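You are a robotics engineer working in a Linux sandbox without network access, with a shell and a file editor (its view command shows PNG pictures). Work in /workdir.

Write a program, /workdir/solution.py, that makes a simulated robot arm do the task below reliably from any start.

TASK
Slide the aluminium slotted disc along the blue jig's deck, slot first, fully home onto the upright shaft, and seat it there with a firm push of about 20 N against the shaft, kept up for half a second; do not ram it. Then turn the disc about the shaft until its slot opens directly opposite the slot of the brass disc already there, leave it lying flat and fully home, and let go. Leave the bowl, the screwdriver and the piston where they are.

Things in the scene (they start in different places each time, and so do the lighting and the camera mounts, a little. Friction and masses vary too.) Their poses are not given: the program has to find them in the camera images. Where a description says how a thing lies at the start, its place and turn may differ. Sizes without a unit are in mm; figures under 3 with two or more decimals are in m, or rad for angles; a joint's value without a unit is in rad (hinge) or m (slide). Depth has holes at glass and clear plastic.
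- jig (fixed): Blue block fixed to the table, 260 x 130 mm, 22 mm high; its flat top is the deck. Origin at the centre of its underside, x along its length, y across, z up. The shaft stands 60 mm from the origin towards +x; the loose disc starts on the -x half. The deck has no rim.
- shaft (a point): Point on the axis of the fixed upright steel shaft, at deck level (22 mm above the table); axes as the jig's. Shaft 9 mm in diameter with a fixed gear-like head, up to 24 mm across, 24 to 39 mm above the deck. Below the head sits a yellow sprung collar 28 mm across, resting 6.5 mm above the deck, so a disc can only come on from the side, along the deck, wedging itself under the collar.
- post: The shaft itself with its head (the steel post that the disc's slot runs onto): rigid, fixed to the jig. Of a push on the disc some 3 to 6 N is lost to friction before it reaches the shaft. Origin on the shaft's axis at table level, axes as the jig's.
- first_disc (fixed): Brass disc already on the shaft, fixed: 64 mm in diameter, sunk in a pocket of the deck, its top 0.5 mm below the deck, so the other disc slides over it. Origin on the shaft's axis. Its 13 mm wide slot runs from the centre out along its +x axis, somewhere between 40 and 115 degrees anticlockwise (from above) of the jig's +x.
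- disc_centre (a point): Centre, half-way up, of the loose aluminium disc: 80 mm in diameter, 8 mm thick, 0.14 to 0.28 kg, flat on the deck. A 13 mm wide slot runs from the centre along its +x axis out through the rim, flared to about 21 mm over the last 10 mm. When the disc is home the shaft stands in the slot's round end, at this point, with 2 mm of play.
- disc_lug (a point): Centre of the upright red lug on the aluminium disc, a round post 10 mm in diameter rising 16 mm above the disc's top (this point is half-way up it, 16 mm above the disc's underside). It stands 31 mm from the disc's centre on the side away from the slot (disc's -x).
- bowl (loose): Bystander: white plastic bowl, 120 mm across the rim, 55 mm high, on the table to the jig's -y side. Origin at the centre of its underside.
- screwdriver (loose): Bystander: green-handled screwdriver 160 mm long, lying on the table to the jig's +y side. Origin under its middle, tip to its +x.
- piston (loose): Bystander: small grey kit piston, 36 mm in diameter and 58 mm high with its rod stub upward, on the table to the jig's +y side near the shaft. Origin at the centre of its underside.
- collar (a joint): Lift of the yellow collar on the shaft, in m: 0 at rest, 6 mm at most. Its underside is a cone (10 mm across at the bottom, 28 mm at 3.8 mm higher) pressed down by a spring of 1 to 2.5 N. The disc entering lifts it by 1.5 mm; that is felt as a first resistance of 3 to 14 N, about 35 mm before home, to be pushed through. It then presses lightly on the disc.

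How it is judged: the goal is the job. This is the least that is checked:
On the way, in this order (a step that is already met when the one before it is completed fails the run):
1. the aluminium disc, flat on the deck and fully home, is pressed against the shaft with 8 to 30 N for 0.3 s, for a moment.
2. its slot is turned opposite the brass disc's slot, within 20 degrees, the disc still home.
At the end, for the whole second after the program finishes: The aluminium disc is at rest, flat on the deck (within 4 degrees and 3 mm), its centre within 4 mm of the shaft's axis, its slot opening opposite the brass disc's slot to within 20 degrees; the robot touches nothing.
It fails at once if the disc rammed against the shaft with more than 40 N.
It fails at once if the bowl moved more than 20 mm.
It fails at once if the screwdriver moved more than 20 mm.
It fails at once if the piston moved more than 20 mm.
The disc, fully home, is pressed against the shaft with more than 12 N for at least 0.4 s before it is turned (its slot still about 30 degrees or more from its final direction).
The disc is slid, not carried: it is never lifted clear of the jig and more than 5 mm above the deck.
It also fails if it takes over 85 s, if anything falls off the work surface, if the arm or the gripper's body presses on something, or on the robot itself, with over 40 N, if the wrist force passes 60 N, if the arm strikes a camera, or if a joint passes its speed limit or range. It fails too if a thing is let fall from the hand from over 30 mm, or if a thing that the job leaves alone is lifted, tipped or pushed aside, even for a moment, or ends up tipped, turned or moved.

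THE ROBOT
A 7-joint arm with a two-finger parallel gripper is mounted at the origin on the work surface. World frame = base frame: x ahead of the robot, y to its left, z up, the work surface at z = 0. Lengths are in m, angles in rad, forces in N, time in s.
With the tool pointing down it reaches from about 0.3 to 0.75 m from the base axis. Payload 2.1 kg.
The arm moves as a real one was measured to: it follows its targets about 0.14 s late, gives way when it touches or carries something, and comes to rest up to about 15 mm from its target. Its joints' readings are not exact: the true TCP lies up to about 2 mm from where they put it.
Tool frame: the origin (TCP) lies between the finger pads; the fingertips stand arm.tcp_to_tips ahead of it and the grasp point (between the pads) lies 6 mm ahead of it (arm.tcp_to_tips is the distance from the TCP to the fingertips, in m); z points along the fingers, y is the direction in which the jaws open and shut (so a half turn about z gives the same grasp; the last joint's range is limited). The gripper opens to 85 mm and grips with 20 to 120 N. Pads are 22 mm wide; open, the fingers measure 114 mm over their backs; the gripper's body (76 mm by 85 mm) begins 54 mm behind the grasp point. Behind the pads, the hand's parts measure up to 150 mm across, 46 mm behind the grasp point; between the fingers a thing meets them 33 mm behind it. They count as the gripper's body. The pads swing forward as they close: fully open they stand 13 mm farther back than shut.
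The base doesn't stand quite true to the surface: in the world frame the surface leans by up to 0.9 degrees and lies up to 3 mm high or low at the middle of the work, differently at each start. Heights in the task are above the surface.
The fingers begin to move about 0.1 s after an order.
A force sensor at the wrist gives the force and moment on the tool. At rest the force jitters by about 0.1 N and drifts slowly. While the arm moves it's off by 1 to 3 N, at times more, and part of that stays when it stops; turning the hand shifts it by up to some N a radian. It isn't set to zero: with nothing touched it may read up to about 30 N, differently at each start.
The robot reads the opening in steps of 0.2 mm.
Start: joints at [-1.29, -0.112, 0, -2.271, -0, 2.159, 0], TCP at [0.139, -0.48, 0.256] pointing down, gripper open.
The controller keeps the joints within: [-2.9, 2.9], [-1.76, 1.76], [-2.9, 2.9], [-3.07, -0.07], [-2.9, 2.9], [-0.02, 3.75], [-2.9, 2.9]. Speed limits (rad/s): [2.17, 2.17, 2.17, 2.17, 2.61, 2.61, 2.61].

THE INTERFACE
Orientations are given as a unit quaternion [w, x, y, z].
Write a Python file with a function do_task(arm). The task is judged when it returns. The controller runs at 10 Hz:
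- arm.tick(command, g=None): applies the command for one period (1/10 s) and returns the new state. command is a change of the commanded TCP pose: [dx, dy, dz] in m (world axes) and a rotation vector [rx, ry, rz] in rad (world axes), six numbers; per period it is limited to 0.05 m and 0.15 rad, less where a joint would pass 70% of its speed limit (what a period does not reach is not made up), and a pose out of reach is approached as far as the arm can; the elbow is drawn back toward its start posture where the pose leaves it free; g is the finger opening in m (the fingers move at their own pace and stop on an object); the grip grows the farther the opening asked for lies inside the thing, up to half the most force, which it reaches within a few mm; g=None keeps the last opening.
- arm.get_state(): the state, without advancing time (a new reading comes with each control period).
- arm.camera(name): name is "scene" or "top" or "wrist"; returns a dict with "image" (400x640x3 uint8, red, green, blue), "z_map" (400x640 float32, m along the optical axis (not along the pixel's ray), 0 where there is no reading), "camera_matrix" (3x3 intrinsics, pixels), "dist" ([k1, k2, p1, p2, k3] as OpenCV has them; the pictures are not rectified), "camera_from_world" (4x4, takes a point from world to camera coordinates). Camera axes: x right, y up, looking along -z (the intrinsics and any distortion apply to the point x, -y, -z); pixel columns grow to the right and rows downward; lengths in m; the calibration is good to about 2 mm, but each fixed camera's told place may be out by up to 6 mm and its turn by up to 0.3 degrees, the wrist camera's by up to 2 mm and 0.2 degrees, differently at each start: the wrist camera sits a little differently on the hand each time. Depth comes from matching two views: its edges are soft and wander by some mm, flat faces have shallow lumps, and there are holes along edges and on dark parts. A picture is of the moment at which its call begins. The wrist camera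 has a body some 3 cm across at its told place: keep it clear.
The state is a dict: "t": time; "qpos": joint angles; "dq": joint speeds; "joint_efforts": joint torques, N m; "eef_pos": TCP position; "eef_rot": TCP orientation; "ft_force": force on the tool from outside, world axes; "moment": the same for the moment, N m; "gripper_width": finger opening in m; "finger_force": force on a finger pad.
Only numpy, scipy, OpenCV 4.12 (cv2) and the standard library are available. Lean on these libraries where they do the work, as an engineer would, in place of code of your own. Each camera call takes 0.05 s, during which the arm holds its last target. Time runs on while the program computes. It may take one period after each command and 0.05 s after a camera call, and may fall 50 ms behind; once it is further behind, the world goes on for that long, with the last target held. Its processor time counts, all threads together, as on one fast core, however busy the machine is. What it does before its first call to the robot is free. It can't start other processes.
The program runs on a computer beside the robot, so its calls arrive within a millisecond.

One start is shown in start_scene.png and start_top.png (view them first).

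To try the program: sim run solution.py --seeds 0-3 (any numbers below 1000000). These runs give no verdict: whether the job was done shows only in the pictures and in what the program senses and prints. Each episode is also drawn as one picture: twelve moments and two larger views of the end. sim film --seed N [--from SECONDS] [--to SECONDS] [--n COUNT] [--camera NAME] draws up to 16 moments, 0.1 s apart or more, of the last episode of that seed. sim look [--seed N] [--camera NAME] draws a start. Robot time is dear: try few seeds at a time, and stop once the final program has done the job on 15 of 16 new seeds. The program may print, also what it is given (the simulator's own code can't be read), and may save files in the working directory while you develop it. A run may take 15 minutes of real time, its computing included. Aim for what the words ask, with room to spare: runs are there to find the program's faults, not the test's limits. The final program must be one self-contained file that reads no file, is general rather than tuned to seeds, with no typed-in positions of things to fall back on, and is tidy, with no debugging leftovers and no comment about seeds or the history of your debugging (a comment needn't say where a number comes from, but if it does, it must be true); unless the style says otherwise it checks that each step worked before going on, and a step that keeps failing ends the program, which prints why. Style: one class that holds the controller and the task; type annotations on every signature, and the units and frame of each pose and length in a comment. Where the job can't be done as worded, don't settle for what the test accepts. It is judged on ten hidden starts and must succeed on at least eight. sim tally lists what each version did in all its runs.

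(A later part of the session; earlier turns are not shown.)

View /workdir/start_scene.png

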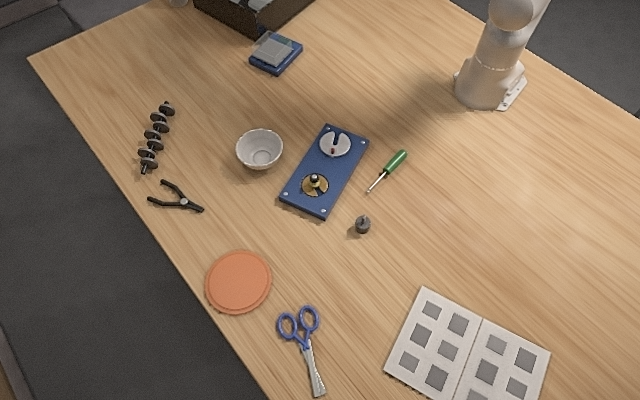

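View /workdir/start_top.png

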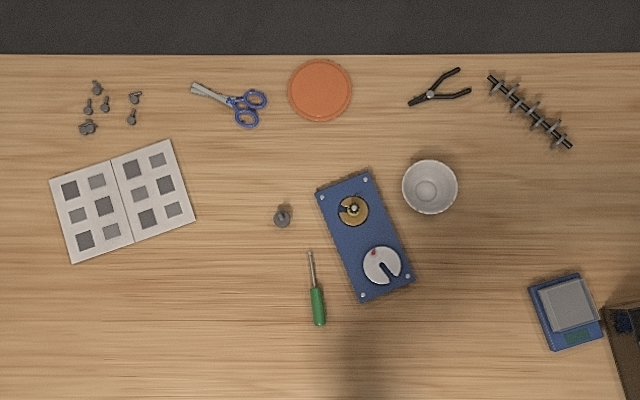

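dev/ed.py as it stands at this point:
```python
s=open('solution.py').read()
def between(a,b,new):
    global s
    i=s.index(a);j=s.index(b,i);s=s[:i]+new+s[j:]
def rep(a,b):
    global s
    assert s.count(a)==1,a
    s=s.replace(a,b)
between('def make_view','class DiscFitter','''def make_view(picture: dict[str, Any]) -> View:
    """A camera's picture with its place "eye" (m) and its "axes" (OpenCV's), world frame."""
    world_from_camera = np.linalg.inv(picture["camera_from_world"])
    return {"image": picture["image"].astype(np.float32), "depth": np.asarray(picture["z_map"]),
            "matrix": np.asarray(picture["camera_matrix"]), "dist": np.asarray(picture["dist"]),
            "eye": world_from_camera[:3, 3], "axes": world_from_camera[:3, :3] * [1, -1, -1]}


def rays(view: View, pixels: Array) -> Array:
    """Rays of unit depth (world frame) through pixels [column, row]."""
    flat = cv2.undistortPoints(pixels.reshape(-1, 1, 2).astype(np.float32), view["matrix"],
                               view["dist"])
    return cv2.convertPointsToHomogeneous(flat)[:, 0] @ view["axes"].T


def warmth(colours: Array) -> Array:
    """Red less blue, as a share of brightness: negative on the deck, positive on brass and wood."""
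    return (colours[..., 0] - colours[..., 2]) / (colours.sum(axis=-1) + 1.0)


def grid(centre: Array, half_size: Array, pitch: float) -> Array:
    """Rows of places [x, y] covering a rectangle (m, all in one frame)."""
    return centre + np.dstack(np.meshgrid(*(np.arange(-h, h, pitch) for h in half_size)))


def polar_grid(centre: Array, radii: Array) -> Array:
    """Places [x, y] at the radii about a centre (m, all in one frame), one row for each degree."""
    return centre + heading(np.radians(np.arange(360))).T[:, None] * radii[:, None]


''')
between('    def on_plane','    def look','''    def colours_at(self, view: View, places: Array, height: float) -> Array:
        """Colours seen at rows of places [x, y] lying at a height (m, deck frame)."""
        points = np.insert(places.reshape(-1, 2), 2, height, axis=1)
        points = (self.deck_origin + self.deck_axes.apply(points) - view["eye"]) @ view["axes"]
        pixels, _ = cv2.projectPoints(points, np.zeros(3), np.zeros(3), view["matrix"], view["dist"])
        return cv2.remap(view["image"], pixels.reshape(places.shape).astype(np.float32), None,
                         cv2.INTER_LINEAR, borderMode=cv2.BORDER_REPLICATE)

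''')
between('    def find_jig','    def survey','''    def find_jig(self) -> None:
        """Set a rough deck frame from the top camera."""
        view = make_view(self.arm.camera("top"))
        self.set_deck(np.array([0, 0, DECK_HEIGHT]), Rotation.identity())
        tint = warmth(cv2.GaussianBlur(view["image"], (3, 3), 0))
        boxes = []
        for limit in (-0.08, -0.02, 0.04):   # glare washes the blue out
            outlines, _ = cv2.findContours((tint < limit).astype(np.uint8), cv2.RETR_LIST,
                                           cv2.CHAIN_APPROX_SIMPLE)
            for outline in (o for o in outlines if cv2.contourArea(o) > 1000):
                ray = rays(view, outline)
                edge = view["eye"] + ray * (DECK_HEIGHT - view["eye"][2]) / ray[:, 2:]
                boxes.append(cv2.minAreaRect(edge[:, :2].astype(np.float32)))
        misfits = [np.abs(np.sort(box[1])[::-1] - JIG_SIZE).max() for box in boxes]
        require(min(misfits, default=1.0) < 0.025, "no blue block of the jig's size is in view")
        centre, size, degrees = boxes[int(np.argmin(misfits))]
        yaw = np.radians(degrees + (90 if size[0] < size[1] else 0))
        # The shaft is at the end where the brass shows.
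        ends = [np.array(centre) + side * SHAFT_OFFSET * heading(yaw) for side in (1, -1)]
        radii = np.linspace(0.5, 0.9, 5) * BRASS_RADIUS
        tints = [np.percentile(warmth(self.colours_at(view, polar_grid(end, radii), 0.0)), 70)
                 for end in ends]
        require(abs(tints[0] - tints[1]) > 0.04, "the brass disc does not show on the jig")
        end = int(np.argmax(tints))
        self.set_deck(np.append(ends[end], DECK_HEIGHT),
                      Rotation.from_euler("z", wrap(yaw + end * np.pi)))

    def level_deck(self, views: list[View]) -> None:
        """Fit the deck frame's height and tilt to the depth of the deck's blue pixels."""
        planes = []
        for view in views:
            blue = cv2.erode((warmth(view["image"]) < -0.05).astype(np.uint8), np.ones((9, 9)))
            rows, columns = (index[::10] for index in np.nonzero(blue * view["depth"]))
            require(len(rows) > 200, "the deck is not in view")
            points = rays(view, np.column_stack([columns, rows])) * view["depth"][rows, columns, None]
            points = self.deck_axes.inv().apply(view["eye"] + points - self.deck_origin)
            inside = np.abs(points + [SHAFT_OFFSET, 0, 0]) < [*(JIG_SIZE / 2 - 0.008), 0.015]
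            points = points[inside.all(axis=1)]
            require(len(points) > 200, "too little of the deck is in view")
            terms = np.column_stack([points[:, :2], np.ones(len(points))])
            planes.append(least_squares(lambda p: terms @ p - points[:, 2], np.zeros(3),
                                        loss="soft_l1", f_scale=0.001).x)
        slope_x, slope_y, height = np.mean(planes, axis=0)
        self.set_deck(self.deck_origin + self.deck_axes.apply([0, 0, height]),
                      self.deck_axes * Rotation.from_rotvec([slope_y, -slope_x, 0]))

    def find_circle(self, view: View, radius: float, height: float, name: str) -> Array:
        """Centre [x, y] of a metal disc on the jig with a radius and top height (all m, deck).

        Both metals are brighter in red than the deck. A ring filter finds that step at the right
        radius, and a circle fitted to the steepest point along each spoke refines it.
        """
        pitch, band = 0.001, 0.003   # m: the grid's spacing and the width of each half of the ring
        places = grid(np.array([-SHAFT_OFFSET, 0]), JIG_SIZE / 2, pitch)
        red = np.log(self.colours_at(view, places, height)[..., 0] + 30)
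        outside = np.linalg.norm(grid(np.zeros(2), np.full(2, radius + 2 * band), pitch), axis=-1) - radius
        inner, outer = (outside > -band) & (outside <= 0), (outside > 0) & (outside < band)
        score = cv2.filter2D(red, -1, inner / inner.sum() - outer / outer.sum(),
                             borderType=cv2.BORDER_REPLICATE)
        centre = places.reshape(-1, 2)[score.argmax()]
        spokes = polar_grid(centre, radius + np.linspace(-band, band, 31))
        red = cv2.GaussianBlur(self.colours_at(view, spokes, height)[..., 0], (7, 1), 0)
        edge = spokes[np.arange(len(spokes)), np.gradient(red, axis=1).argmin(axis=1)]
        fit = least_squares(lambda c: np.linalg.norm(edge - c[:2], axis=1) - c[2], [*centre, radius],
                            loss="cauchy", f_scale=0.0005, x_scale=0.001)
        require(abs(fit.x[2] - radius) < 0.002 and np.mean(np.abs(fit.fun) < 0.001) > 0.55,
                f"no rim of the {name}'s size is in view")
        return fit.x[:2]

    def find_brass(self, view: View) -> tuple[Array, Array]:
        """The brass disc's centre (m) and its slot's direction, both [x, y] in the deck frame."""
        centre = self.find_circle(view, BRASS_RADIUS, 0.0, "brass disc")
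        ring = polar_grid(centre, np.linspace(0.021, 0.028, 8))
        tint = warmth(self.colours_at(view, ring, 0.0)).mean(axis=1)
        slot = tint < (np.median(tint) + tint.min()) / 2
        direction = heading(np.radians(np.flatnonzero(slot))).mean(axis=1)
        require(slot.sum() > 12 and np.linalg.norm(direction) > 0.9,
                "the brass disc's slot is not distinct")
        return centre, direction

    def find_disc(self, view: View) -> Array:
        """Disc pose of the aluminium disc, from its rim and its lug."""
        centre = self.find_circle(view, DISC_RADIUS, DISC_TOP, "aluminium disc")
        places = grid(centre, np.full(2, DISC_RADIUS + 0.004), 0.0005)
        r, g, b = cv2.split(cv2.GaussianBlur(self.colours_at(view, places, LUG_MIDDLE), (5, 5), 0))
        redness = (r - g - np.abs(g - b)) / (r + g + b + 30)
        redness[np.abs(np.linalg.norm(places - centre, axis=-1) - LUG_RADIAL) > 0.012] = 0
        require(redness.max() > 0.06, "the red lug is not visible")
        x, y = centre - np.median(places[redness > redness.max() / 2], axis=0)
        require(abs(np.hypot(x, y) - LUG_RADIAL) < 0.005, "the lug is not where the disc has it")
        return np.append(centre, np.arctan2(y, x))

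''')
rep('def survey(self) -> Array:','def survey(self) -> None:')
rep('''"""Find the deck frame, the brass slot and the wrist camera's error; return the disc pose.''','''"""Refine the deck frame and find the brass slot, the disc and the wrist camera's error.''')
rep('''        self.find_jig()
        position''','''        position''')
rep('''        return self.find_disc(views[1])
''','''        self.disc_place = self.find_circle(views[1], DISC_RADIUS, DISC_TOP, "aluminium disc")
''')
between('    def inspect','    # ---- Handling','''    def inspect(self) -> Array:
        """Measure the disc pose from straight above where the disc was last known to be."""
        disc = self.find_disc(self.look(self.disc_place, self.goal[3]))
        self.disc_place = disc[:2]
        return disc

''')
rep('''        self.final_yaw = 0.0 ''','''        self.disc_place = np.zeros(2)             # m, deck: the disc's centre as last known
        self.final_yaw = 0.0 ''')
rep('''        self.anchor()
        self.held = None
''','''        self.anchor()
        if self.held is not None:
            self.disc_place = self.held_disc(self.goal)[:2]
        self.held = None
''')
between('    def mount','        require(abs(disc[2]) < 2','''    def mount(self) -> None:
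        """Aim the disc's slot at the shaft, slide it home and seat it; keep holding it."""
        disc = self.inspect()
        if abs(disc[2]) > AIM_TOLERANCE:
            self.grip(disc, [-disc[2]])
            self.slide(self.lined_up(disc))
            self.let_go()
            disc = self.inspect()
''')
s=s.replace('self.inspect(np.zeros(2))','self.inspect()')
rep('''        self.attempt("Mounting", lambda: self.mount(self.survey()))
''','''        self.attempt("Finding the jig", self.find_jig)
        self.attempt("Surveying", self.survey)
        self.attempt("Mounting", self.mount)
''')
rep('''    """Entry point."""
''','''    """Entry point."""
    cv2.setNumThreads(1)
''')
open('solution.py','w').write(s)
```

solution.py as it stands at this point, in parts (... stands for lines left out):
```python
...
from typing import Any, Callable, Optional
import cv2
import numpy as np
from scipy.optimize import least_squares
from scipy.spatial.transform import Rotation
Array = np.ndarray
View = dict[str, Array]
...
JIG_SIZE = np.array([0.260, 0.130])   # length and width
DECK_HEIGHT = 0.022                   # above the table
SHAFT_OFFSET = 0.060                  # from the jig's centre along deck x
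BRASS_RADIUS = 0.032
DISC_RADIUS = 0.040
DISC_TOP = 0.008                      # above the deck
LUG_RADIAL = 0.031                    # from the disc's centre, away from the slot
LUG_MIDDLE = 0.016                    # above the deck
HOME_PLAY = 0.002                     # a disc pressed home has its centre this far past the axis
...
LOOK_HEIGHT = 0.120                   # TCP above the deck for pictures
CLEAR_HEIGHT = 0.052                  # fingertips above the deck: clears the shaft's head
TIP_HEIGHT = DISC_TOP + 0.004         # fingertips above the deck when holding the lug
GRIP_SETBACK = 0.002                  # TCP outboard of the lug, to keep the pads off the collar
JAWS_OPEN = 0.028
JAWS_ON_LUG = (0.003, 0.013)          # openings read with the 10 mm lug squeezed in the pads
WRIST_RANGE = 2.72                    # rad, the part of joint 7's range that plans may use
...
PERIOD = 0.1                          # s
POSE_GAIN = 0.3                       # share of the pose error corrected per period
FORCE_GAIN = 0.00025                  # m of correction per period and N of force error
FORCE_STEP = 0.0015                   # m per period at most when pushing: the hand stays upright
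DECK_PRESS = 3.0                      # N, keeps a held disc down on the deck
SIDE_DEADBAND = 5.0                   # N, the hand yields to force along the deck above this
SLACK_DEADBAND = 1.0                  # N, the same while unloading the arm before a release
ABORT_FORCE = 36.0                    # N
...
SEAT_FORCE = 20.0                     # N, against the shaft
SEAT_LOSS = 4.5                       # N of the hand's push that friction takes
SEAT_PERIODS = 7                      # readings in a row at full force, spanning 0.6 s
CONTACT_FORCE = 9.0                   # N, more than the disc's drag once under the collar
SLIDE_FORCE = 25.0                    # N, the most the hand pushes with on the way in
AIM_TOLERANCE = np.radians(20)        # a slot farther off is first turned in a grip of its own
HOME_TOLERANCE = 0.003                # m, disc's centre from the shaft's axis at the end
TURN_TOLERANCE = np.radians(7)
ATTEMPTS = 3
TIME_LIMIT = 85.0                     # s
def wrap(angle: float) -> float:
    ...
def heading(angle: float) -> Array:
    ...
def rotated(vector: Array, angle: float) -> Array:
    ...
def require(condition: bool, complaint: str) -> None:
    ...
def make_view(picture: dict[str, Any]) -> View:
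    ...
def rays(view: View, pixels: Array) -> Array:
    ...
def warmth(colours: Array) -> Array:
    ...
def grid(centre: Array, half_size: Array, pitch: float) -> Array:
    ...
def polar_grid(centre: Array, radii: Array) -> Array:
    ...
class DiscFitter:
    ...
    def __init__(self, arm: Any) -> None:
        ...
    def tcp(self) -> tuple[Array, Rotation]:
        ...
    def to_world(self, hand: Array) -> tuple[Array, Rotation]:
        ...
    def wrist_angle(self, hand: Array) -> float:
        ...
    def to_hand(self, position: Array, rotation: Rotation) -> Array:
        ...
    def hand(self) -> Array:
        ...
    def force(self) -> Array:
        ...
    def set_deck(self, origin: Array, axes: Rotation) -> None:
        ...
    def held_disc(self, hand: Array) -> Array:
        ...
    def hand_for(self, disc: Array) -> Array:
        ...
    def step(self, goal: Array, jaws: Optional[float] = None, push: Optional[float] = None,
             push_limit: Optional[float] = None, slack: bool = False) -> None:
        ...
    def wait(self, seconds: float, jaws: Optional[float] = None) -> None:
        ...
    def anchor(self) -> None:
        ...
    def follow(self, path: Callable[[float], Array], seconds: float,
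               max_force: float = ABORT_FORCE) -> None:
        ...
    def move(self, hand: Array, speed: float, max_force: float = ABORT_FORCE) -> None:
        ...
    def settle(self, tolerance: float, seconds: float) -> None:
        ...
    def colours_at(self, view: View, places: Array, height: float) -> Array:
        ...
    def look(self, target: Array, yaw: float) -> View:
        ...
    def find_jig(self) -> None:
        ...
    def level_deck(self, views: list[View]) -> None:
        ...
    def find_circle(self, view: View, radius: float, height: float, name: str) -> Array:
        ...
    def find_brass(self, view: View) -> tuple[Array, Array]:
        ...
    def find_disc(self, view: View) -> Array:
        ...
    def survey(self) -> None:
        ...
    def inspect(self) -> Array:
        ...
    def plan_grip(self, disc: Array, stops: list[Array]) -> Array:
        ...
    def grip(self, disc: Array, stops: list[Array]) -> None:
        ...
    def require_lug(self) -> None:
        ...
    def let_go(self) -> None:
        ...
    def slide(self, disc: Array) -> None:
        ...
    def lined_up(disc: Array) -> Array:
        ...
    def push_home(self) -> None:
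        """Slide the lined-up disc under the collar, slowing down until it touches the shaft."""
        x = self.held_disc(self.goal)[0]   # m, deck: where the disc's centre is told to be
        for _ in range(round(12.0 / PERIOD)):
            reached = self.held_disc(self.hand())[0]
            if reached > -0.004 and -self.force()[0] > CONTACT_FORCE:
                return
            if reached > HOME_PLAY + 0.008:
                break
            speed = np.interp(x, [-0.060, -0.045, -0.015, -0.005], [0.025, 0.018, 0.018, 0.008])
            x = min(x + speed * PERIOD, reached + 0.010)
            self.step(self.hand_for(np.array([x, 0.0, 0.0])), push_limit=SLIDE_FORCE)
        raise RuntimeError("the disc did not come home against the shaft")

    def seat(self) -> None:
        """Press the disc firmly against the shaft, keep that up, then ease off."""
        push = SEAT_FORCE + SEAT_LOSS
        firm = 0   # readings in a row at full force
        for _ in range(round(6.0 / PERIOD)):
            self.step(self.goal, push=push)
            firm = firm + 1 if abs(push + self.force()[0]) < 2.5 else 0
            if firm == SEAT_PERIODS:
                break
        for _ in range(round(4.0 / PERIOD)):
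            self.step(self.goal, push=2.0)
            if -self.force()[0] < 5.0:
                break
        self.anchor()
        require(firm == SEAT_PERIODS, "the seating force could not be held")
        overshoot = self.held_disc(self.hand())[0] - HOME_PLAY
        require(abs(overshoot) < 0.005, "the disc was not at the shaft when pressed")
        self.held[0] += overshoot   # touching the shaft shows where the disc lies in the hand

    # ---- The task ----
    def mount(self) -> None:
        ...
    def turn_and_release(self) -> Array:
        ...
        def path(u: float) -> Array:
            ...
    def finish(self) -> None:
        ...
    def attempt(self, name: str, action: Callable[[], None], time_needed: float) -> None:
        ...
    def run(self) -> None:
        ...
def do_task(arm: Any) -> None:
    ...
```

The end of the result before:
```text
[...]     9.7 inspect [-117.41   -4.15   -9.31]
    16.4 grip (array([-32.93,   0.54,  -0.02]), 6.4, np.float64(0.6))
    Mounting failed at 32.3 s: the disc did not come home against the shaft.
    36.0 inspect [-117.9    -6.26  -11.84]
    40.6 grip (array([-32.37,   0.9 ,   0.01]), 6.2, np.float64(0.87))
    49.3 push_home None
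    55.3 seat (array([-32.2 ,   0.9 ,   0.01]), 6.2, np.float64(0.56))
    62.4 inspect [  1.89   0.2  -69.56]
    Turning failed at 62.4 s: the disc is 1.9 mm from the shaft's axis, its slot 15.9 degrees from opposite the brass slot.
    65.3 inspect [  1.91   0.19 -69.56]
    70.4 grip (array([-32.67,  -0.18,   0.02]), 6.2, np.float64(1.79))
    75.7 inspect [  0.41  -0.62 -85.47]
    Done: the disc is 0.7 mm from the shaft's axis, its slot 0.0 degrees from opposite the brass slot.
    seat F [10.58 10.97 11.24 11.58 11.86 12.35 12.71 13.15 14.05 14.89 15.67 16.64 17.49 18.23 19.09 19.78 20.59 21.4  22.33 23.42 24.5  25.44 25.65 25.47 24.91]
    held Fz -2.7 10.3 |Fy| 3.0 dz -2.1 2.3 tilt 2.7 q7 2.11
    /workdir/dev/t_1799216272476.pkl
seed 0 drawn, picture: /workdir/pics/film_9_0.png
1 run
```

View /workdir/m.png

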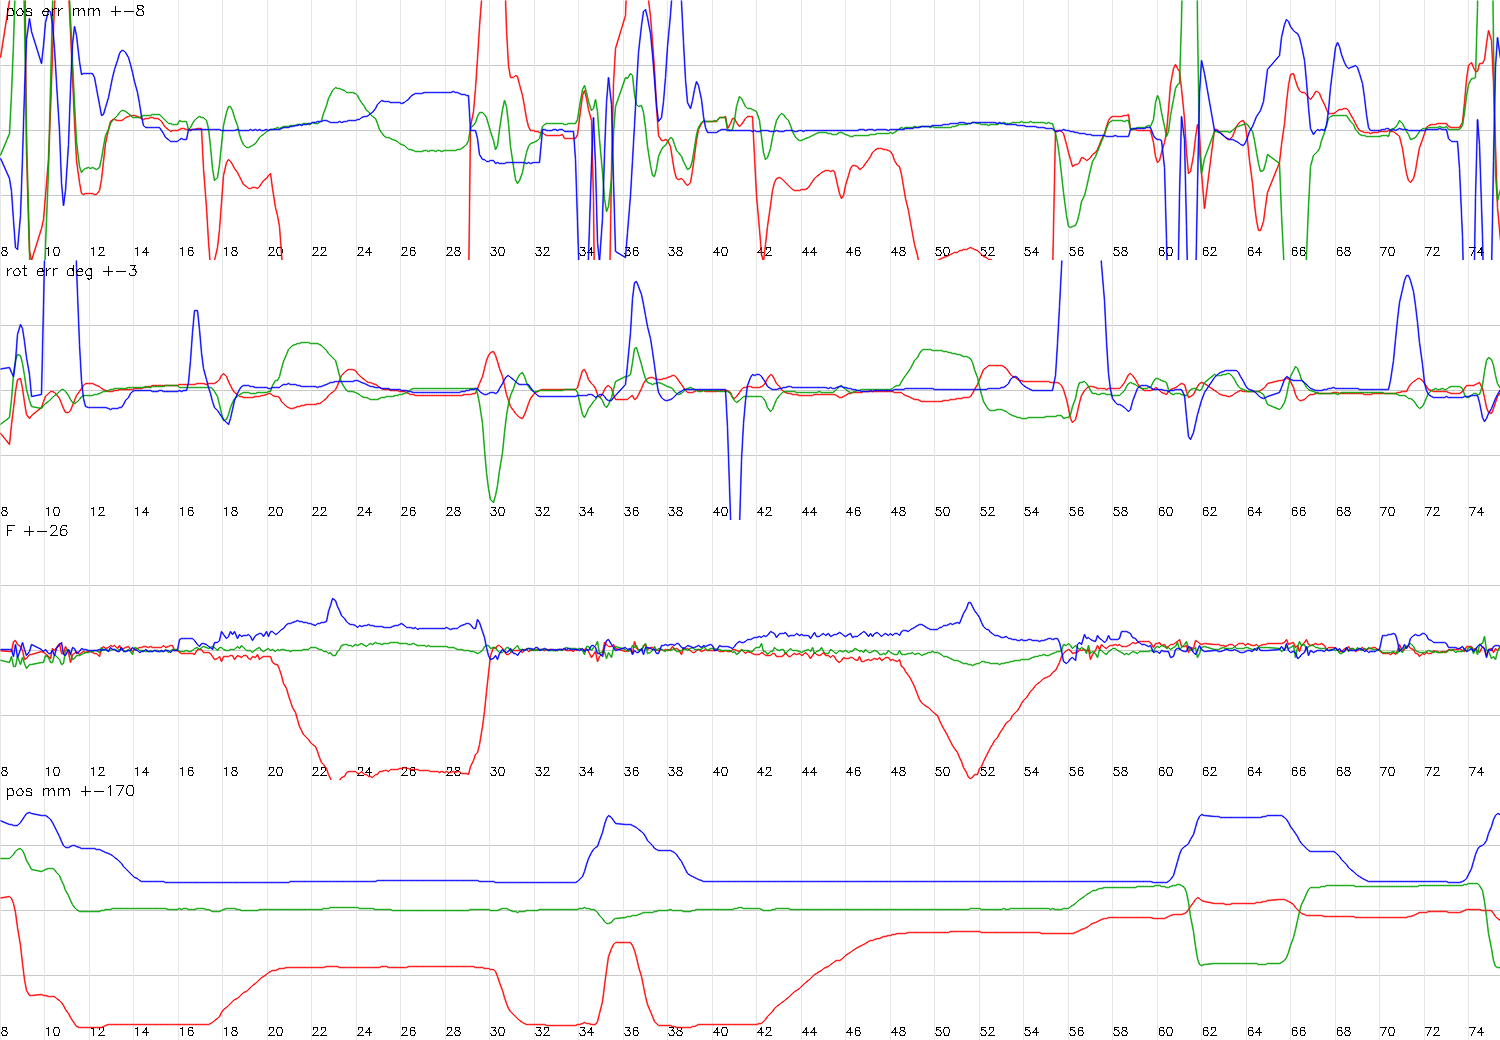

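```bash
cd /workdir; cat > dev/ed5.py <<'E'
exec(open('dev/ed.py').read().split("between('def make_view'")[0])
rep('''is told to be
''','''is told to be
        stalled = 0                        # periods in a row near the force limit
''')
rep('''            reached = self.held_disc(self.hand())[0]
            if reached > -0.004 and -self.force()[0] > CONTACT_FORCE:
                return
            if reached > HOME_PLAY + 0.008:
''','''            reached, push = self.held_disc(self.hand())[0], -self.force()[0]
            if reached > -0.004 and push > CONTACT_FORCE:
                return
            stalled = stalled + 1 if push > SLIDE_FORCE - 3.0 else 0
            if stalled * PERIOD > 1.5 or reached > HOME_PLAY + 0.008:
''')
rep('''        firm = 0   # readings in a row at full force
''','''        firm: list[float] = []   # N, the latest readings in a row at full force
''')
rep('''            firm = firm + 1 if abs(push + self.force()[0]) < 2.5 else 0
            if firm == SEAT_PERIODS:''','''            reading = -self.force()[0]
            firm = firm + [reading] if abs(reading - push) < 2.5 else []
            if len(firm) == SEAT_PERIODS:''')
rep('require(firm == SEAT','require(len(firm) == SEAT')
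rep('''lies in the hand
''','''lies in the hand
        print(f"Seated: {min(firm):.1f} to {max(firm):.1f} N at the wrist.")
''')
open('solution.py','w').write(s)
E
python3 dev/ed5.py; cat solution.py; awk 'length>104' solution.py; sim run solution.py --seeds 100-103
```

```text
"""Slide the slotted disc onto the shaft, seat it, and turn it opposite the brass disc.

The disc is handled by its lug and stays on the deck throughout.

Units are m, rad, N and s. Frames:
  world  the robot's base frame.
  deck   origin on the shaft's axis at deck level, x along the jig (from the loose disc
         towards the shaft), z along the deck's normal.
  tool   origin at the TCP, z along the fingers, y the way the jaws move.
A "hand pose" is [x, y, z, yaw] of the TCP in the deck frame with the fingers pointing at the
deck; yaw is the heading of the tool's x axis and is not wrapped, so it also fixes joint 7.
A "disc pose" is [x, y, yaw] in the deck frame: the disc's centre and the heading of its slot.
"""
from typing import Any, Callable, Optional

import cv2
import numpy as np
from scipy.optimize import least_squares
from scipy.spatial.transform import Rotation

Array = np.ndarray
View = dict[str, Array]

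# The parts (m).
JIG_SIZE = np.array([0.260, 0.130])   # length and width
DECK_HEIGHT = 0.022                   # above the table
SHAFT_OFFSET = 0.060                  # from the jig's centre along deck x
BRASS_RADIUS = 0.032
DISC_RADIUS = 0.040
DISC_TOP = 0.008                      # above the deck
LUG_RADIAL = 0.031                    # from the disc's centre, away from the slot
LUG_MIDDLE = 0.016                    # above the deck
HOME_PLAY = 0.002                     # a disc pressed home has its centre this far past the axis

# The hand (m; heights along deck z).
LOOK_HEIGHT = 0.120                   # TCP above the deck for pictures
CLEAR_HEIGHT = 0.052                  # fingertips above the deck: clears the shaft's head
TIP_HEIGHT = DISC_TOP + 0.004         # fingertips above the deck when holding the lug
GRIP_SETBACK = 0.002                  # TCP outboard of the lug, to keep the pads off the collar
JAWS_OPEN = 0.028
JAWS_ON_LUG = (0.003, 0.013)          # openings read with the 10 mm lug squeezed in the pads
WRIST_RANGE = 2.72                    # rad, the part of joint 7's range that plans may use

# The controller.
PERIOD = 0.1                          # s
POSE_GAIN = 0.3                       # share of the pose error corrected per period
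FORCE_GAIN = 0.00025                  # m of correction per period and N of force error
FORCE_STEP = 0.0015                   # m per period at most when pushing: the hand stays upright
DECK_PRESS = 3.0                      # N, keeps a held disc down on the deck
SIDE_DEADBAND = 5.0                   # N, the hand yields to force along the deck above this
SLACK_DEADBAND = 1.0                  # N, the same while unloading the arm before a release
ABORT_FORCE = 36.0                    # N

# The job.
SEAT_FORCE = 20.0                     # N, against the shaft
SEAT_LOSS = 4.5                       # N of the hand's push that friction takes
SEAT_PERIODS = 7                      # readings in a row at full force, spanning 0.6 s
CONTACT_FORCE = 9.0                   # N, more than the disc's drag once under the collar
SLIDE_FORCE = 25.0                    # N, the most the hand pushes with on the way in
AIM_TOLERANCE = np.radians(20)        # a slot farther off is first turned in a grip of its own
HOME_TOLERANCE = 0.003                # m, disc's centre from the shaft's axis at the end
TURN_TOLERANCE = np.radians(7)
ATTEMPTS = 3
TIME_LIMIT = 85.0                     # s


def wrap(angle: float) -> float:
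    """The same angle within +-pi (rad)."""
    return (angle + np.pi) % (2 * np.pi) - np.pi


def heading(angle: float) -> Array:
    """Unit vector [x, y] at an angle (rad) from x."""
    return np.array([np.cos(angle), np.sin(angle)])


def rotated(vector: Array, angle: float) -> Array:
    """A vector [x, y] turned anticlockwise by an angle (rad)."""
    c, s = heading(angle)
    return np.array([[c, -s], [s, c]]) @ vector


def require(condition: bool, complaint: str) -> None:
    """Fail the current step unless the condition holds."""
    if not condition:
        raise RuntimeError(complaint)


def make_view(picture: dict[str, Any]) -> View:
    """A camera's picture with its place "eye" (m) and its "axes" (OpenCV's), world frame."""
    world_from_camera = np.linalg.inv(picture["camera_from_world"])
    return {"image": picture["image"].astype(np.float32), "depth": np.asarray(picture["z_map"]),
            "matrix": np.asarray(picture["camera_matrix"]), "dist": np.asarray(picture["dist"]),
            "eye": world_from_camera[:3, 3], "axes": world_from_camera[:3, :3] * [1, -1, -1]}


def rays(view: View, pixels: Array) -> Array:
    """Rays of unit depth (world frame) through pixels [column, row]."""
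    flat = cv2.undistortPoints(pixels.reshape(-1, 1, 2).astype(np.float32), view["matrix"],
                               view["dist"])
    return cv2.convertPointsToHomogeneous(flat)[:, 0] @ view["axes"].T


def warmth(colours: Array) -> Array:
    """Red less blue, as a share of brightness: negative on the deck, positive on brass and wood."""
    return (colours[..., 0] - colours[..., 2]) / (colours.sum(axis=-1) + 1.0)


def grid(centre: Array, half_size: Array, pitch: float) -> Array:
    """Rows of places [x, y] covering a rectangle (m, all in one frame)."""
    return centre + np.dstack(np.meshgrid(*(np.arange(-h, h, pitch) for h in half_size)))


def polar_grid(centre: Array, radii: Array) -> Array:
    """Places [x, y] at the radii about a centre (m, all in one frame), one row for each degree."""
    return centre + heading(np.radians(np.arange(360))).T[:, None] * radii[:, None]


class DiscFitter:
    """The pose and force controller, and the steps of the task."""

    def __init__(self, arm: Any) -> None:
        self.arm = arm
        self.state = arm.get_state()
        self.deck_origin = np.zeros(3)            # m, world
        self.deck_axes = Rotation.identity()      # world from deck
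        self.goal = np.zeros(4)                   # hand pose being tracked
        self.recent = [self.tcp()] * 3            # last goals as (m, rotation), world; newest last
        self.force_zero = np.array(self.state["ft_force"])   # N, world
        self.held: Optional[Array] = None         # [x, y, yaw] of the hand in the held disc's frame
        self.camera_offset = np.zeros(2)          # m, tool x and y of the wrist camera as told
        self.camera_shift = np.zeros(3)           # m, tool frame: correction to its told place
        self.disc_place = np.zeros(2)             # m, deck: the disc's centre as last known
        self.final_yaw = 0.0                      # rad, deck: where the slot must open at the end

    # ---- Frames and readings ----

    def tcp(self) -> tuple[Array, Rotation]:
        """Measured TCP position (m) and orientation, world frame."""
        return (np.array(self.state["eef_pos"]),
                Rotation.from_quat(np.roll(self.state["eef_rot"], -1)))

    def to_world(self, hand: Array) -> tuple[Array, Rotation]:
        """World position (m) and orientation of a hand pose."""
        return (self.deck_origin + self.deck_axes.apply(hand[:3]),
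                self.deck_axes * Rotation.from_euler("xz", [np.pi, hand[3]]))

    def wrist_angle(self, hand: Array) -> float:
        """Joint 7 (rad) expected at a hand pose: the TCP's azimuth less the tool's world heading."""
        x, y, _ = self.to_world(hand)[0]
        return np.arctan2(y, x) - self.deck_axes.as_euler("xyz")[2] - hand[3]

    def to_hand(self, position: Array, rotation: Rotation) -> Array:
        """Hand pose of a world position (m) and orientation near the present ones."""
        x_axis = (self.deck_axes.inv() * rotation).apply([1, 0, 0])
        hand = np.append(self.deck_axes.inv().apply(position - self.deck_origin),
                         np.arctan2(x_axis[1], x_axis[0]))
        turns = round((self.wrist_angle(hand) - self.state["qpos"][6]) / (2 * np.pi))
        return hand + [0, 0, 0, 2 * np.pi * turns]

    def hand(self) -> Array:
        """Measured hand pose."""
        return self.to_hand(*self.tcp())

    def force(self) -> Array:
        """Force on the tool since it was last zeroed (N, deck frame)."""
        return self.deck_axes.inv().apply(self.state["ft_force"] - self.force_zero)

    def set_deck(self, origin: Array, axes: Rotation) -> None:
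        """Adopt a new deck frame (origin in m and axes, world) without moving the hand."""
        self.deck_origin, self.deck_axes = origin, axes
        self.goal = self.to_hand(*self.recent[-1])

    def held_disc(self, hand: Array) -> Array:
        """Disc pose that goes with a hand pose while the lug is held."""
        yaw = hand[3] - self.held[2]
        return np.append(hand[:2] - rotated(self.held[:2], yaw), yaw)

    def hand_for(self, disc: Array) -> Array:
        """Hand pose that puts the held disc at a disc pose."""
        return np.array([*(disc[:2] + rotated(self.held[:2], disc[2])), self.goal[2],
                         disc[2] + self.held[2]])

    # ---- Controller ----

    def step(self, goal: Array, jaws: Optional[float] = None, push: Optional[float] = None,
             push_limit: Optional[float] = None, slack: bool = False) -> None:
        """Track a hand pose for one period, with the jaws' opening (m) if given.

        The goal's motion is fed forward and the error is integrated, which takes out the arm's
        sag and friction. A held disc is kept lightly on the deck and may give way sideways.
        Along deck x, push (N) replaces position control and push_limit (N) caps it. With slack
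        the hand gives way to nearly all force.
        """
        position, rotation = self.tcp()
        (p_old, r_old), (p_mid, r_mid), (p_last, r_last) = self.recent
        p_new, r_new = self.to_world(goal)
        # The arm runs late, so it is compared with where it was told to be 1.5 periods ago.
        p_error = (p_old + p_mid) / 2 - position
        r_error = ((r_old * rotation.inv()).as_rotvec() + (r_mid * rotation.inv()).as_rotvec()) / 2
        shift = self.deck_axes.inv().apply(p_new - p_last + POSE_GAIN * p_error)
        turn = (r_new * r_last.inv()).as_rotvec() + POSE_GAIN * r_error
        force = self.force()
        if self.held is not None:
            deadband, press = (SLACK_DEADBAND, 0.0) if slack else (SIDE_DEADBAND, DECK_PRESS)
            excess = force - np.clip(force, -deadband, deadband)
            excess[2] = force[2] - press
            if push is not None:
                shift[0] = np.clip(FORCE_GAIN * (push + force[0]), -FORCE_STEP, FORCE_STEP)
            elif push_limit is not None:
                shift[0] = min(shift[0], FORCE_GAIN * (push_limit + force[0]))
            else:
                shift[0] += FORCE_GAIN * excess[0]
            shift[1:] += FORCE_GAIN * excess[1:]
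        self.state = self.arm.tick([*self.deck_axes.apply(shift), *turn], jaws)
        self.goal = np.array(goal)
        self.recent = self.recent[1:] + [(p_new, r_new)]

    def wait(self, seconds: float, jaws: Optional[float] = None) -> None:
        """Hold the goal for a time (s), with the jaws' opening (m) if given."""
        for _ in range(round(seconds / PERIOD)):
            self.step(self.goal, jaws)

    def anchor(self) -> None:
        """Make the measured position the goal, so that no old error is chased."""
        self.goal[:3] = self.hand()[:3]
        self.recent = [self.to_world(self.goal)] * 3

    def follow(self, path: Callable[[float], Array], seconds: float,
               max_force: float = ABORT_FORCE) -> None:
        """Run smoothly along hand poses path(0..1) in a time (s); fail above a force (N)."""
        for u in np.linspace(0, 1, int(np.ceil(seconds / PERIOD)) + 1)[1:]:
            self.step(path(u * u * (3 - 2 * u)))
            require(np.linalg.norm(self.force()) < max_force, "the hand met an unexpected force")

    def move(self, hand: Array, speed: float, max_force: float = ABORT_FORCE) -> None:
        """Go straight to a hand pose at a mean speed (m/s); fail above a force (N)."""
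        start, change = self.goal, hand - self.goal
        seconds = max(np.linalg.norm(change[:3]) / speed, abs(change[3]) / 0.9, 0.8)
        self.follow(lambda u: start + u * change, seconds, max_force)

    def settle(self, tolerance: float, seconds: float) -> None:
        """Hold the goal until the TCP is within a tolerance (m) of it, for at most a time (s)."""
        for _ in range(round(seconds / PERIOD)):
            self.step(self.goal)
            if np.linalg.norm((self.hand() - self.goal)[:3]) < tolerance:
                return

    # ---- Vision ----

    def colours_at(self, view: View, places: Array, height: float) -> Array:
        """Colours seen at rows of places [x, y] lying at a height (m, deck frame)."""
        points = np.insert(places.reshape(-1, 2), 2, height, axis=1)
        points = (self.deck_origin + self.deck_axes.apply(points) - view["eye"]) @ view["axes"]
        pixels, _ = cv2.projectPoints(points, np.zeros(3), np.zeros(3), view["matrix"], view["dist"])
        return cv2.remap(view["image"], pixels.reshape(places.shape).astype(np.float32), None,
                         cv2.INTER_LINEAR, borderMode=cv2.BORDER_REPLICATE)

    def look(self, target: Array, yaw: float) -> View:
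        """Take a wrist picture from straight above a target (m, deck) at a hand yaw (rad)."""
        place = target - rotated(self.camera_offset * [1, -1], yaw)
        self.move(np.array([*place, LOOK_HEIGHT, yaw]), speed=0.2)
        self.wait(0.3)
        for _ in range(3):   # without feedback the arm stands still for the picture
            self.state = self.arm.tick([0.0] * 6)
        view = make_view(self.arm.camera("wrist"))
        view["tool_axes"] = self.tcp()[1].as_matrix()
        view["eye"] = view["eye"] + view["tool_axes"] @ self.camera_shift
        return view

    def find_jig(self) -> None:
        """Set a rough deck frame from the top camera."""
        view = make_view(self.arm.camera("top"))
        self.set_deck(np.array([0, 0, DECK_HEIGHT]), Rotation.identity())
        tint = warmth(cv2.GaussianBlur(view["image"], (3, 3), 0))
        boxes = []
        for limit in (-0.08, -0.02, 0.04):   # glare washes the blue out
            outlines, _ = cv2.findContours((tint < limit).astype(np.uint8), cv2.RETR_LIST,
                                           cv2.CHAIN_APPROX_SIMPLE)
            for outline in (o for o in outlines if cv2.contourArea(o) > 1000):
                ray = rays(view, outline)
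                edge = view["eye"] + ray * (DECK_HEIGHT - view["eye"][2]) / ray[:, 2:]
                boxes.append(cv2.minAreaRect(edge[:, :2].astype(np.float32)))
        misfits = [np.abs(np.sort(box[1])[::-1] - JIG_SIZE).max() for box in boxes]
        require(min(misfits, default=1.0) < 0.025, "no blue block of the jig's size is in view")
        centre, size, degrees = boxes[int(np.argmin(misfits))]
        yaw = np.radians(degrees + (90 if size[0] < size[1] else 0))
        # The shaft is at the end where the brass shows.
< truncated lines 289-317 >
...View, radius: float, height: float, name: str) -> Array:
        """Centre [x, y] of a metal disc on the jig with a radius and top height (all m, deck).

        Both metals are brighter in red than the deck. A ring filter finds that step at the right
        radius, and a circle fitted to the steepest point along each spoke refines it.
        """
        pitch, band = 0.001, 0.003   # m: the grid's spacing and the width of each half of the ring
        places = grid(np.array([-SHAFT_OFFSET, 0]), JIG_SIZE / 2, pitch)
        red = np.log(self.colours_at(view, places, height)[..., 0] + 30)
        outside = np.linalg.norm(grid(np.zeros(2), np.full(2, radius + 2 * band), pitch), axis=-1) - radius
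        inner, outer = (outside > -band) & (outside <= 0), (outside > 0) & (outside < band)
        score = cv2.filter2D(red, -1, inner / inner.sum() - outer / outer.sum(),
                             borderType=cv2.BORDER_REPLICATE)
        centre = places.reshape(-1, 2)[score.argmax()]
        spokes = polar_grid(centre, radius + np.linspace(-band, band, 31))
        red = cv2.GaussianBlur(self.colours_at(view, spokes, height)[..., 0], (7, 1), 0)
        edge = spokes[np.arange(len(spokes)), np.gradient(red, axis=1).argmin(axis=1)]
        fit = least_squares(lambda c: np.linalg.norm(edge - c[:2], axis=1) - c[2], [*centre, radius],
                            loss="cauchy", f_scale=0.0005, x_scale=0.001)
        require(abs(fit.x[2] - radius) < 0.002 and np.mean(np.abs(fit.fun) < 0.001) > 0.55,
                f"no rim of the {name}'s size is in view")
        return fit.x[:2]

    def find_brass(self, view: View) -> tuple[Array, Array]:
        """The brass disc's centre (m) and its slot's direction, both [x, y] in the deck frame."""
        centre = self.find_circle(view, BRASS_RADIUS, 0.0, "brass disc")
        ring = polar_grid(centre, np.linspace(0.021, 0.028, 8))
        tint = warmth(self.colours_at(view, ring, 0.0)).mean(axis=1)
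        slot = tint < (np.median(tint) + tint.min()) / 2
        direction = heading(np.radians(np.flatnonzero(slot))).mean(axis=1)
        require(slot.sum() > 12 and np.linalg.norm(direction) > 0.9,
                "the brass disc's slot is not distinct")
        return centre, direction

    def find_disc(self, view: View) -> Array:
        """Disc pose of the aluminium disc, from its rim and its lug."""
        centre = self.find_circle(view, DISC_RADIUS, DISC_TOP, "aluminium disc")
        places = grid(centre, np.full(2, DISC_RADIUS + 0.004), 0.0005)
        r, g, b = cv2.split(cv2.GaussianBlur(self.colours_at(view, places, LUG_MIDDLE), (5, 5), 0))
        redness = (r - g - np.abs(g - b)) / (r + g + b + 30)
        redness[np.abs(np.linalg.norm(places - centre, axis=-1) - LUG_RADIAL) > 0.012] = 0
        require(redness.max() > 0.06, "the red lug is not visible")
        x, y = centre - np.median(places[redness > redness.max() / 2], axis=0)
        require(abs(np.hypot(x, y) - LUG_RADIAL) < 0.005, "the lug is not where the disc has it")
        return np.append(centre, np.arctan2(y, x))

    def survey(self) -> None:
        """Refine the deck frame and find the brass slot, the disc and the wrist camera's error.

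        The shaft is pictured twice, half a turn apart. An error in the camera's place turns with
        the hand, so the shaft is midway between the two results and their difference is the error.
        """
        position, rotation = self.tcp()
        eye = np.linalg.inv(self.arm.camera("wrist")["camera_from_world"])[:3, 3]
        self.camera_offset = rotation.inv().apply(eye - position)[:2]
        self.camera_shift = np.zeros(3)
        self.wait(PERIOD, JAWS_OPEN)
        views = [self.look(np.zeros(2), yaw) for yaw in (-np.pi / 2, np.pi / 2)]
        self.level_deck(views)
        centres, slots = zip(*(self.find_brass(view) for view in views))
        error = self.deck_axes.apply([*(centres[0] - centres[1]) / 2, 0])
        require(np.linalg.norm(error) < 0.007 and slots[0] @ slots[1] > 0.9,
                "the two pictures of the brass disc disagree")
        self.camera_shift = views[1]["tool_axes"].T @ error
        views[1]["eye"] = views[1]["eye"] + error
        self.set_deck(self.deck_origin + self.deck_axes.apply([*np.mean(centres, axis=0), 0]),
                      self.deck_axes)
        x, y = np.sum(slots, axis=0)
        self.final_yaw = wrap(np.arctan2(y, x) + np.pi)
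        self.disc_place = self.find_circle(views[1], DISC_RADIUS, DISC_TOP, "aluminium disc")

    def inspect(self) -> Array:
        """Measure the disc pose from straight above where the disc was last known to be."""
        disc = self.find_disc(self.look(self.disc_place, self.goal[3]))
        self.disc_place = disc[:2]
        return disc

    # ---- Handling the disc ----

    def plan_grip(self, disc: Array, stops: list[Array]) -> Array:
        """Hand pose on the lug from which joint 7 can take the disc to each stop (disc poses).

        The jaws close across the disc's radius, skewed no more than the joint's range demands.
        """
        height = TIP_HEIGHT + self.arm.tcp_to_tips
        for skew in np.radians(sorted(range(-30, 31, 5), key=abs)):
            for twist in sorted(skew + np.pi * np.arange(-3, 4),
                                key=lambda angle: abs(disc[2] + angle - self.goal[3])):
                hands = [np.array([*(pose[:2] - (LUG_RADIAL + GRIP_SETBACK) * heading(pose[2])),
                                   height, pose[2] + twist]) for pose in [disc, *stops]]
                if all(abs(self.wrist_angle(hand)) < WRIST_RANGE for hand in hands):
                    return hands[0]
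        raise RuntimeError("no grip leaves the wrist enough travel")

    def grip(self, disc: Array, stops: list[Array]) -> None:
        """Take hold of the lug of the disc at a disc pose, ready to take it to the stops."""
        hand = self.plan_grip(disc, stops)
        self.move(np.array([*hand[:2], CLEAR_HEIGHT + self.arm.tcp_to_tips, hand[3]]), speed=0.08)
        self.settle(0.002, 1.0)
        self.force_zero = np.array(self.state["ft_force"])
        self.move(hand, speed=0.022, max_force=12.0)
        self.settle(0.0008, 1.5)
        readings = []
        for _ in range(3):
            self.step(self.goal)
            readings.append(self.state["ft_force"])
        self.force_zero = np.mean(readings, axis=0)
        self.wait(0.6, jaws=0.0)
        self.require_lug()
        hand = self.hand()
        self.held = np.append(rotated(hand[:2] - disc[:2], -disc[2]), hand[3] - disc[2])
        self.anchor()

    def require_lug(self) -> None:
        """Fail unless the jaws are shut on something as thick as the lug."""
        require(JAWS_ON_LUG[0] < self.state["gripper_width"] < JAWS_ON_LUG[1],
                "the lug is not between the pads")

    def let_go(self) -> None:
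        """Unload the arm so that it does not spring, open the jaws and rise clear of the shaft."""
        self.anchor()
        if self.held is not None:
            for _ in range(round(0.9 / PERIOD)):
                self.step(self.goal, slack=True)
            self.disc_place = self.held_disc(self.goal)[:2]
        self.held = None
        self.wait(0.6, JAWS_OPEN)
        height = max(self.goal[2], CLEAR_HEIGHT + self.arm.tcp_to_tips)
        self.move(np.array([*self.goal[:2], height, self.goal[3]]), speed=0.06)

    def slide(self, disc: Array) -> None:
        """Slide and turn the held disc to a disc pose."""
        start = self.held_disc(self.goal)
        change = disc - start
        seconds = max(np.linalg.norm(change[:2]) / 0.03, abs(change[2]) / 0.6, 0.6)
        self.follow(lambda u: self.hand_for(start + u * change), seconds)
        self.settle(0.001, 0.6)
        self.require_lug()

    @staticmethod
    def lined_up(disc: Array) -> Array:
        """Disc pose near the given one, on the jig's centre line with the slot facing the shaft."""
        return np.array([np.clip(disc[0], -0.130, -0.085), 0.0, 0.0])

    def push_home(self) -> None:
        """Slide the lined-up disc under the collar, slowing down until it touches the shaft."""
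        x = self.held_disc(self.goal)[0]   # m, deck: where the disc's centre is told to be
        stalled = 0                        # periods in a row near the force limit
        for _ in range(round(12.0 / PERIOD)):
            reached, push = self.held_disc(self.hand())[0], -self.force()[0]
            if reached > -0.004 and push > CONTACT_FORCE:
                return
            stalled = stalled + 1 if push > SLIDE_FORCE - 3.0 else 0
            if stalled * PERIOD > 1.5 or reached > HOME_PLAY + 0.008:
                break
            speed = np.interp(x, [-0.060, -0.045, -0.015, -0.005], [0.025, 0.018, 0.018, 0.008])
            x = min(x + speed * PERIOD, reached + 0.010)
            self.step(self.hand_for(np.array([x, 0.0, 0.0])), push_limit=SLIDE_FORCE)
        raise RuntimeError("the disc did not come home against the shaft")

    def seat(self) -> None:
        """Press the disc firmly against the shaft, keep that up, then ease off."""
        push = SEAT_FORCE + SEAT_LOSS
        firm: list[float] = []   # N, the latest readings in a row at full force
        for _ in range(round(6.0 / PERIOD)):
            self.step(self.goal, push=push)
            reading = -self.force()[0]
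            firm = firm + [reading] if abs(reading - push) < 2.5 else []
            if len(firm) == SEAT_PERIODS:
                break
        for _ in range(round(4.0 / PERIOD)):
            self.step(self.goal, push=2.0)
            if -self.force()[0] < 5.0:
                break
        self.anchor()
        require(len(firm) == SEAT_PERIODS, "the seating force could not be held")
        overshoot = self.held_disc(self.hand())[0] - HOME_PLAY
        require(abs(overshoot) < 0.005, "the disc was not at the shaft when pressed")
        self.held[0] += overshoot   # touching the shaft shows where the disc lies in the hand
        print(f"Seated: {min(firm):.1f} to {max(firm):.1f} N at the wrist.")

    # ---- The task ----

    def mount(self) -> None:
        """Aim the disc's slot at the shaft, slide it home and seat it; keep holding it."""
        disc = self.inspect()
        if abs(disc[2]) > AIM_TOLERANCE:
            self.grip(disc, [self.lined_up(disc)])
            self.slide(self.lined_up(disc))
            self.let_go()
            disc = self.inspect()
        require(abs(disc[2]) < 2 * AIM_TOLERANCE, "the slot did not come round to the shaft")
        start = self.lined_up(disc)
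        self.grip(disc, [start, np.zeros(3), np.array([0, 0, self.final_yaw])])
        self.slide(start)
        try:
            self.push_home()
            self.seat()
        except RuntimeError:
            self.anchor()
            self.slide(start)
            raise

    def turn_and_release(self) -> Array:
        """Turn the held disc about the shaft to its final heading, let go, and measure its pose."""
        start = self.held_disc(self.goal)
        change = wrap(self.final_yaw - start[2])

        def path(u: float) -> Array:
            """Hand pose a share u through the turn, the slot's end kept close to the shaft."""
            yaw = start[2] + u * change
            centre = HOME_PLAY / 2 * heading(yaw)
            blend = min(1.0, 4 * u)
            return self.hand_for(np.append(blend * centre + (1 - blend) * start[:2], yaw))

        self.follow(path, max(abs(change) / 0.5, 1.5))
        self.settle(0.0008, 1.0)
        self.let_go()
        return self.inspect()

    def finish(self) -> None:
        """Turn the seated disc, first gripping it anew if it was let go; check the result."""
        if self.held is None:
            disc = self.inspect()
            self.grip(disc, [np.array([0, 0, disc[2] + wrap(self.final_yaw - disc[2])])])
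        disc = self.turn_and_release()
        off_axis, off_angle = np.linalg.norm(disc[:2]), abs(wrap(disc[2] - self.final_yaw))
        result = (f"the disc is {off_axis * 1000:.1f} mm from the shaft's axis, its slot "
                  f"{np.degrees(off_angle):.1f} degrees from opposite the brass slot")
        require(off_axis < HOME_TOLERANCE and off_angle < TURN_TOLERANCE, result)
        print(f"Done: {result}.")

    def attempt(self, name: str, action: Callable[[], None], time_needed: float) -> None:
        """Run a step; if it fails, let go and retry while the time needed to finish (s) is left."""
        for _ in range(ATTEMPTS):
            try:
                return action()
            except RuntimeError as error:
                print(f"{name} failed at {self.state['t']:.1f} s: {error}.")
                self.let_go()
                require(self.state["t"] + time_needed < TIME_LIMIT, "no time is left for another try")
        raise RuntimeError(f"{name} kept failing")

    def run(self) -> None:
        """Do the whole job."""
        self.attempt("Finding the jig", self.find_jig, 55.0)
        self.attempt("Surveying", self.survey, 50.0)
        self.attempt("Mounting", self.mount, 30.0)
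        self.attempt("Turning", self.finish, 16.0)


def do_task(arm: Any) -> None:
    """Entry point."""
    cv2.setNumThreads(1)
    try:
        DiscFitter(arm).run()
    except RuntimeError as error:
        print(f"Stopped: {error}.")
        outside = np.linalg.norm(grid(np.zeros(2), np.full(2, radius + 2 * band), pitch), axis=-1) - radius
seed 100: ran (47.8 s, 0.05 s of it while the program computed)
  peaks (forces smoothed over 0.04 s; joint_speed as a share of its limit): {'wrist_N': 27.7, 'joint_speed': 0.46}
  printed:
    Seated: 22.1 to 25.9 N at the wrist.
    Done: the disc is 1.7 mm from the shaft's axis, its slot 0.8 degrees from opposite the brass slot.
seed 101: ran (54.89 s, 0.14 s of it while the program computed)
  peaks (forces smoothed over 0.04 s; joint_speed as a share of its limit): {'wrist_N': 27.75, 'joint_speed': 0.5}
  printed:
    Seated: 22.3 to 26.4 N at the wrist.
    Done: the disc is 1.5 mm from the shaft's axis, its slot 1.2 degrees from opposite the brass slot.
seed 102: ran (52.94 s, 0.09 s of it while the program computed)
  peaks (forces smoothed over 0.04 s; joint_speed as a share of its limit): {'wrist_N': 28.03, 'joint_speed': 0.49}
  printed:
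    Seated: 22.3 to 25.9 N at the wrist.
    Done: the disc is 1.2 mm from the shaft's axis, its slot 0.5 degrees from opposite the brass slot.
seed 103: ran (49.66 s, 0.11 s of it while the program computed)
  peaks (forces smoothed over 0.04 s; joint_speed as a share of its limit): {'wrist_N': 27.87, 'joint_speed': 0.49}
  printed:
    Seated: 22.4 to 25.6 N at the wrist.
    Done: the disc is 2.1 mm from the shaft's axis, its slot 1.0 degrees from opposite the brass slot.
seed 100 drawn, picture: /workdir/pics/film_13_100.png
seed 101 drawn, picture: /workdir/pics/film_13_101.png
seed 102 drawn, picture: /workdir/pics/film_13_102.png
seed 103 drawn, picture: /workdir/pics/film_13_103.png
4 run
```

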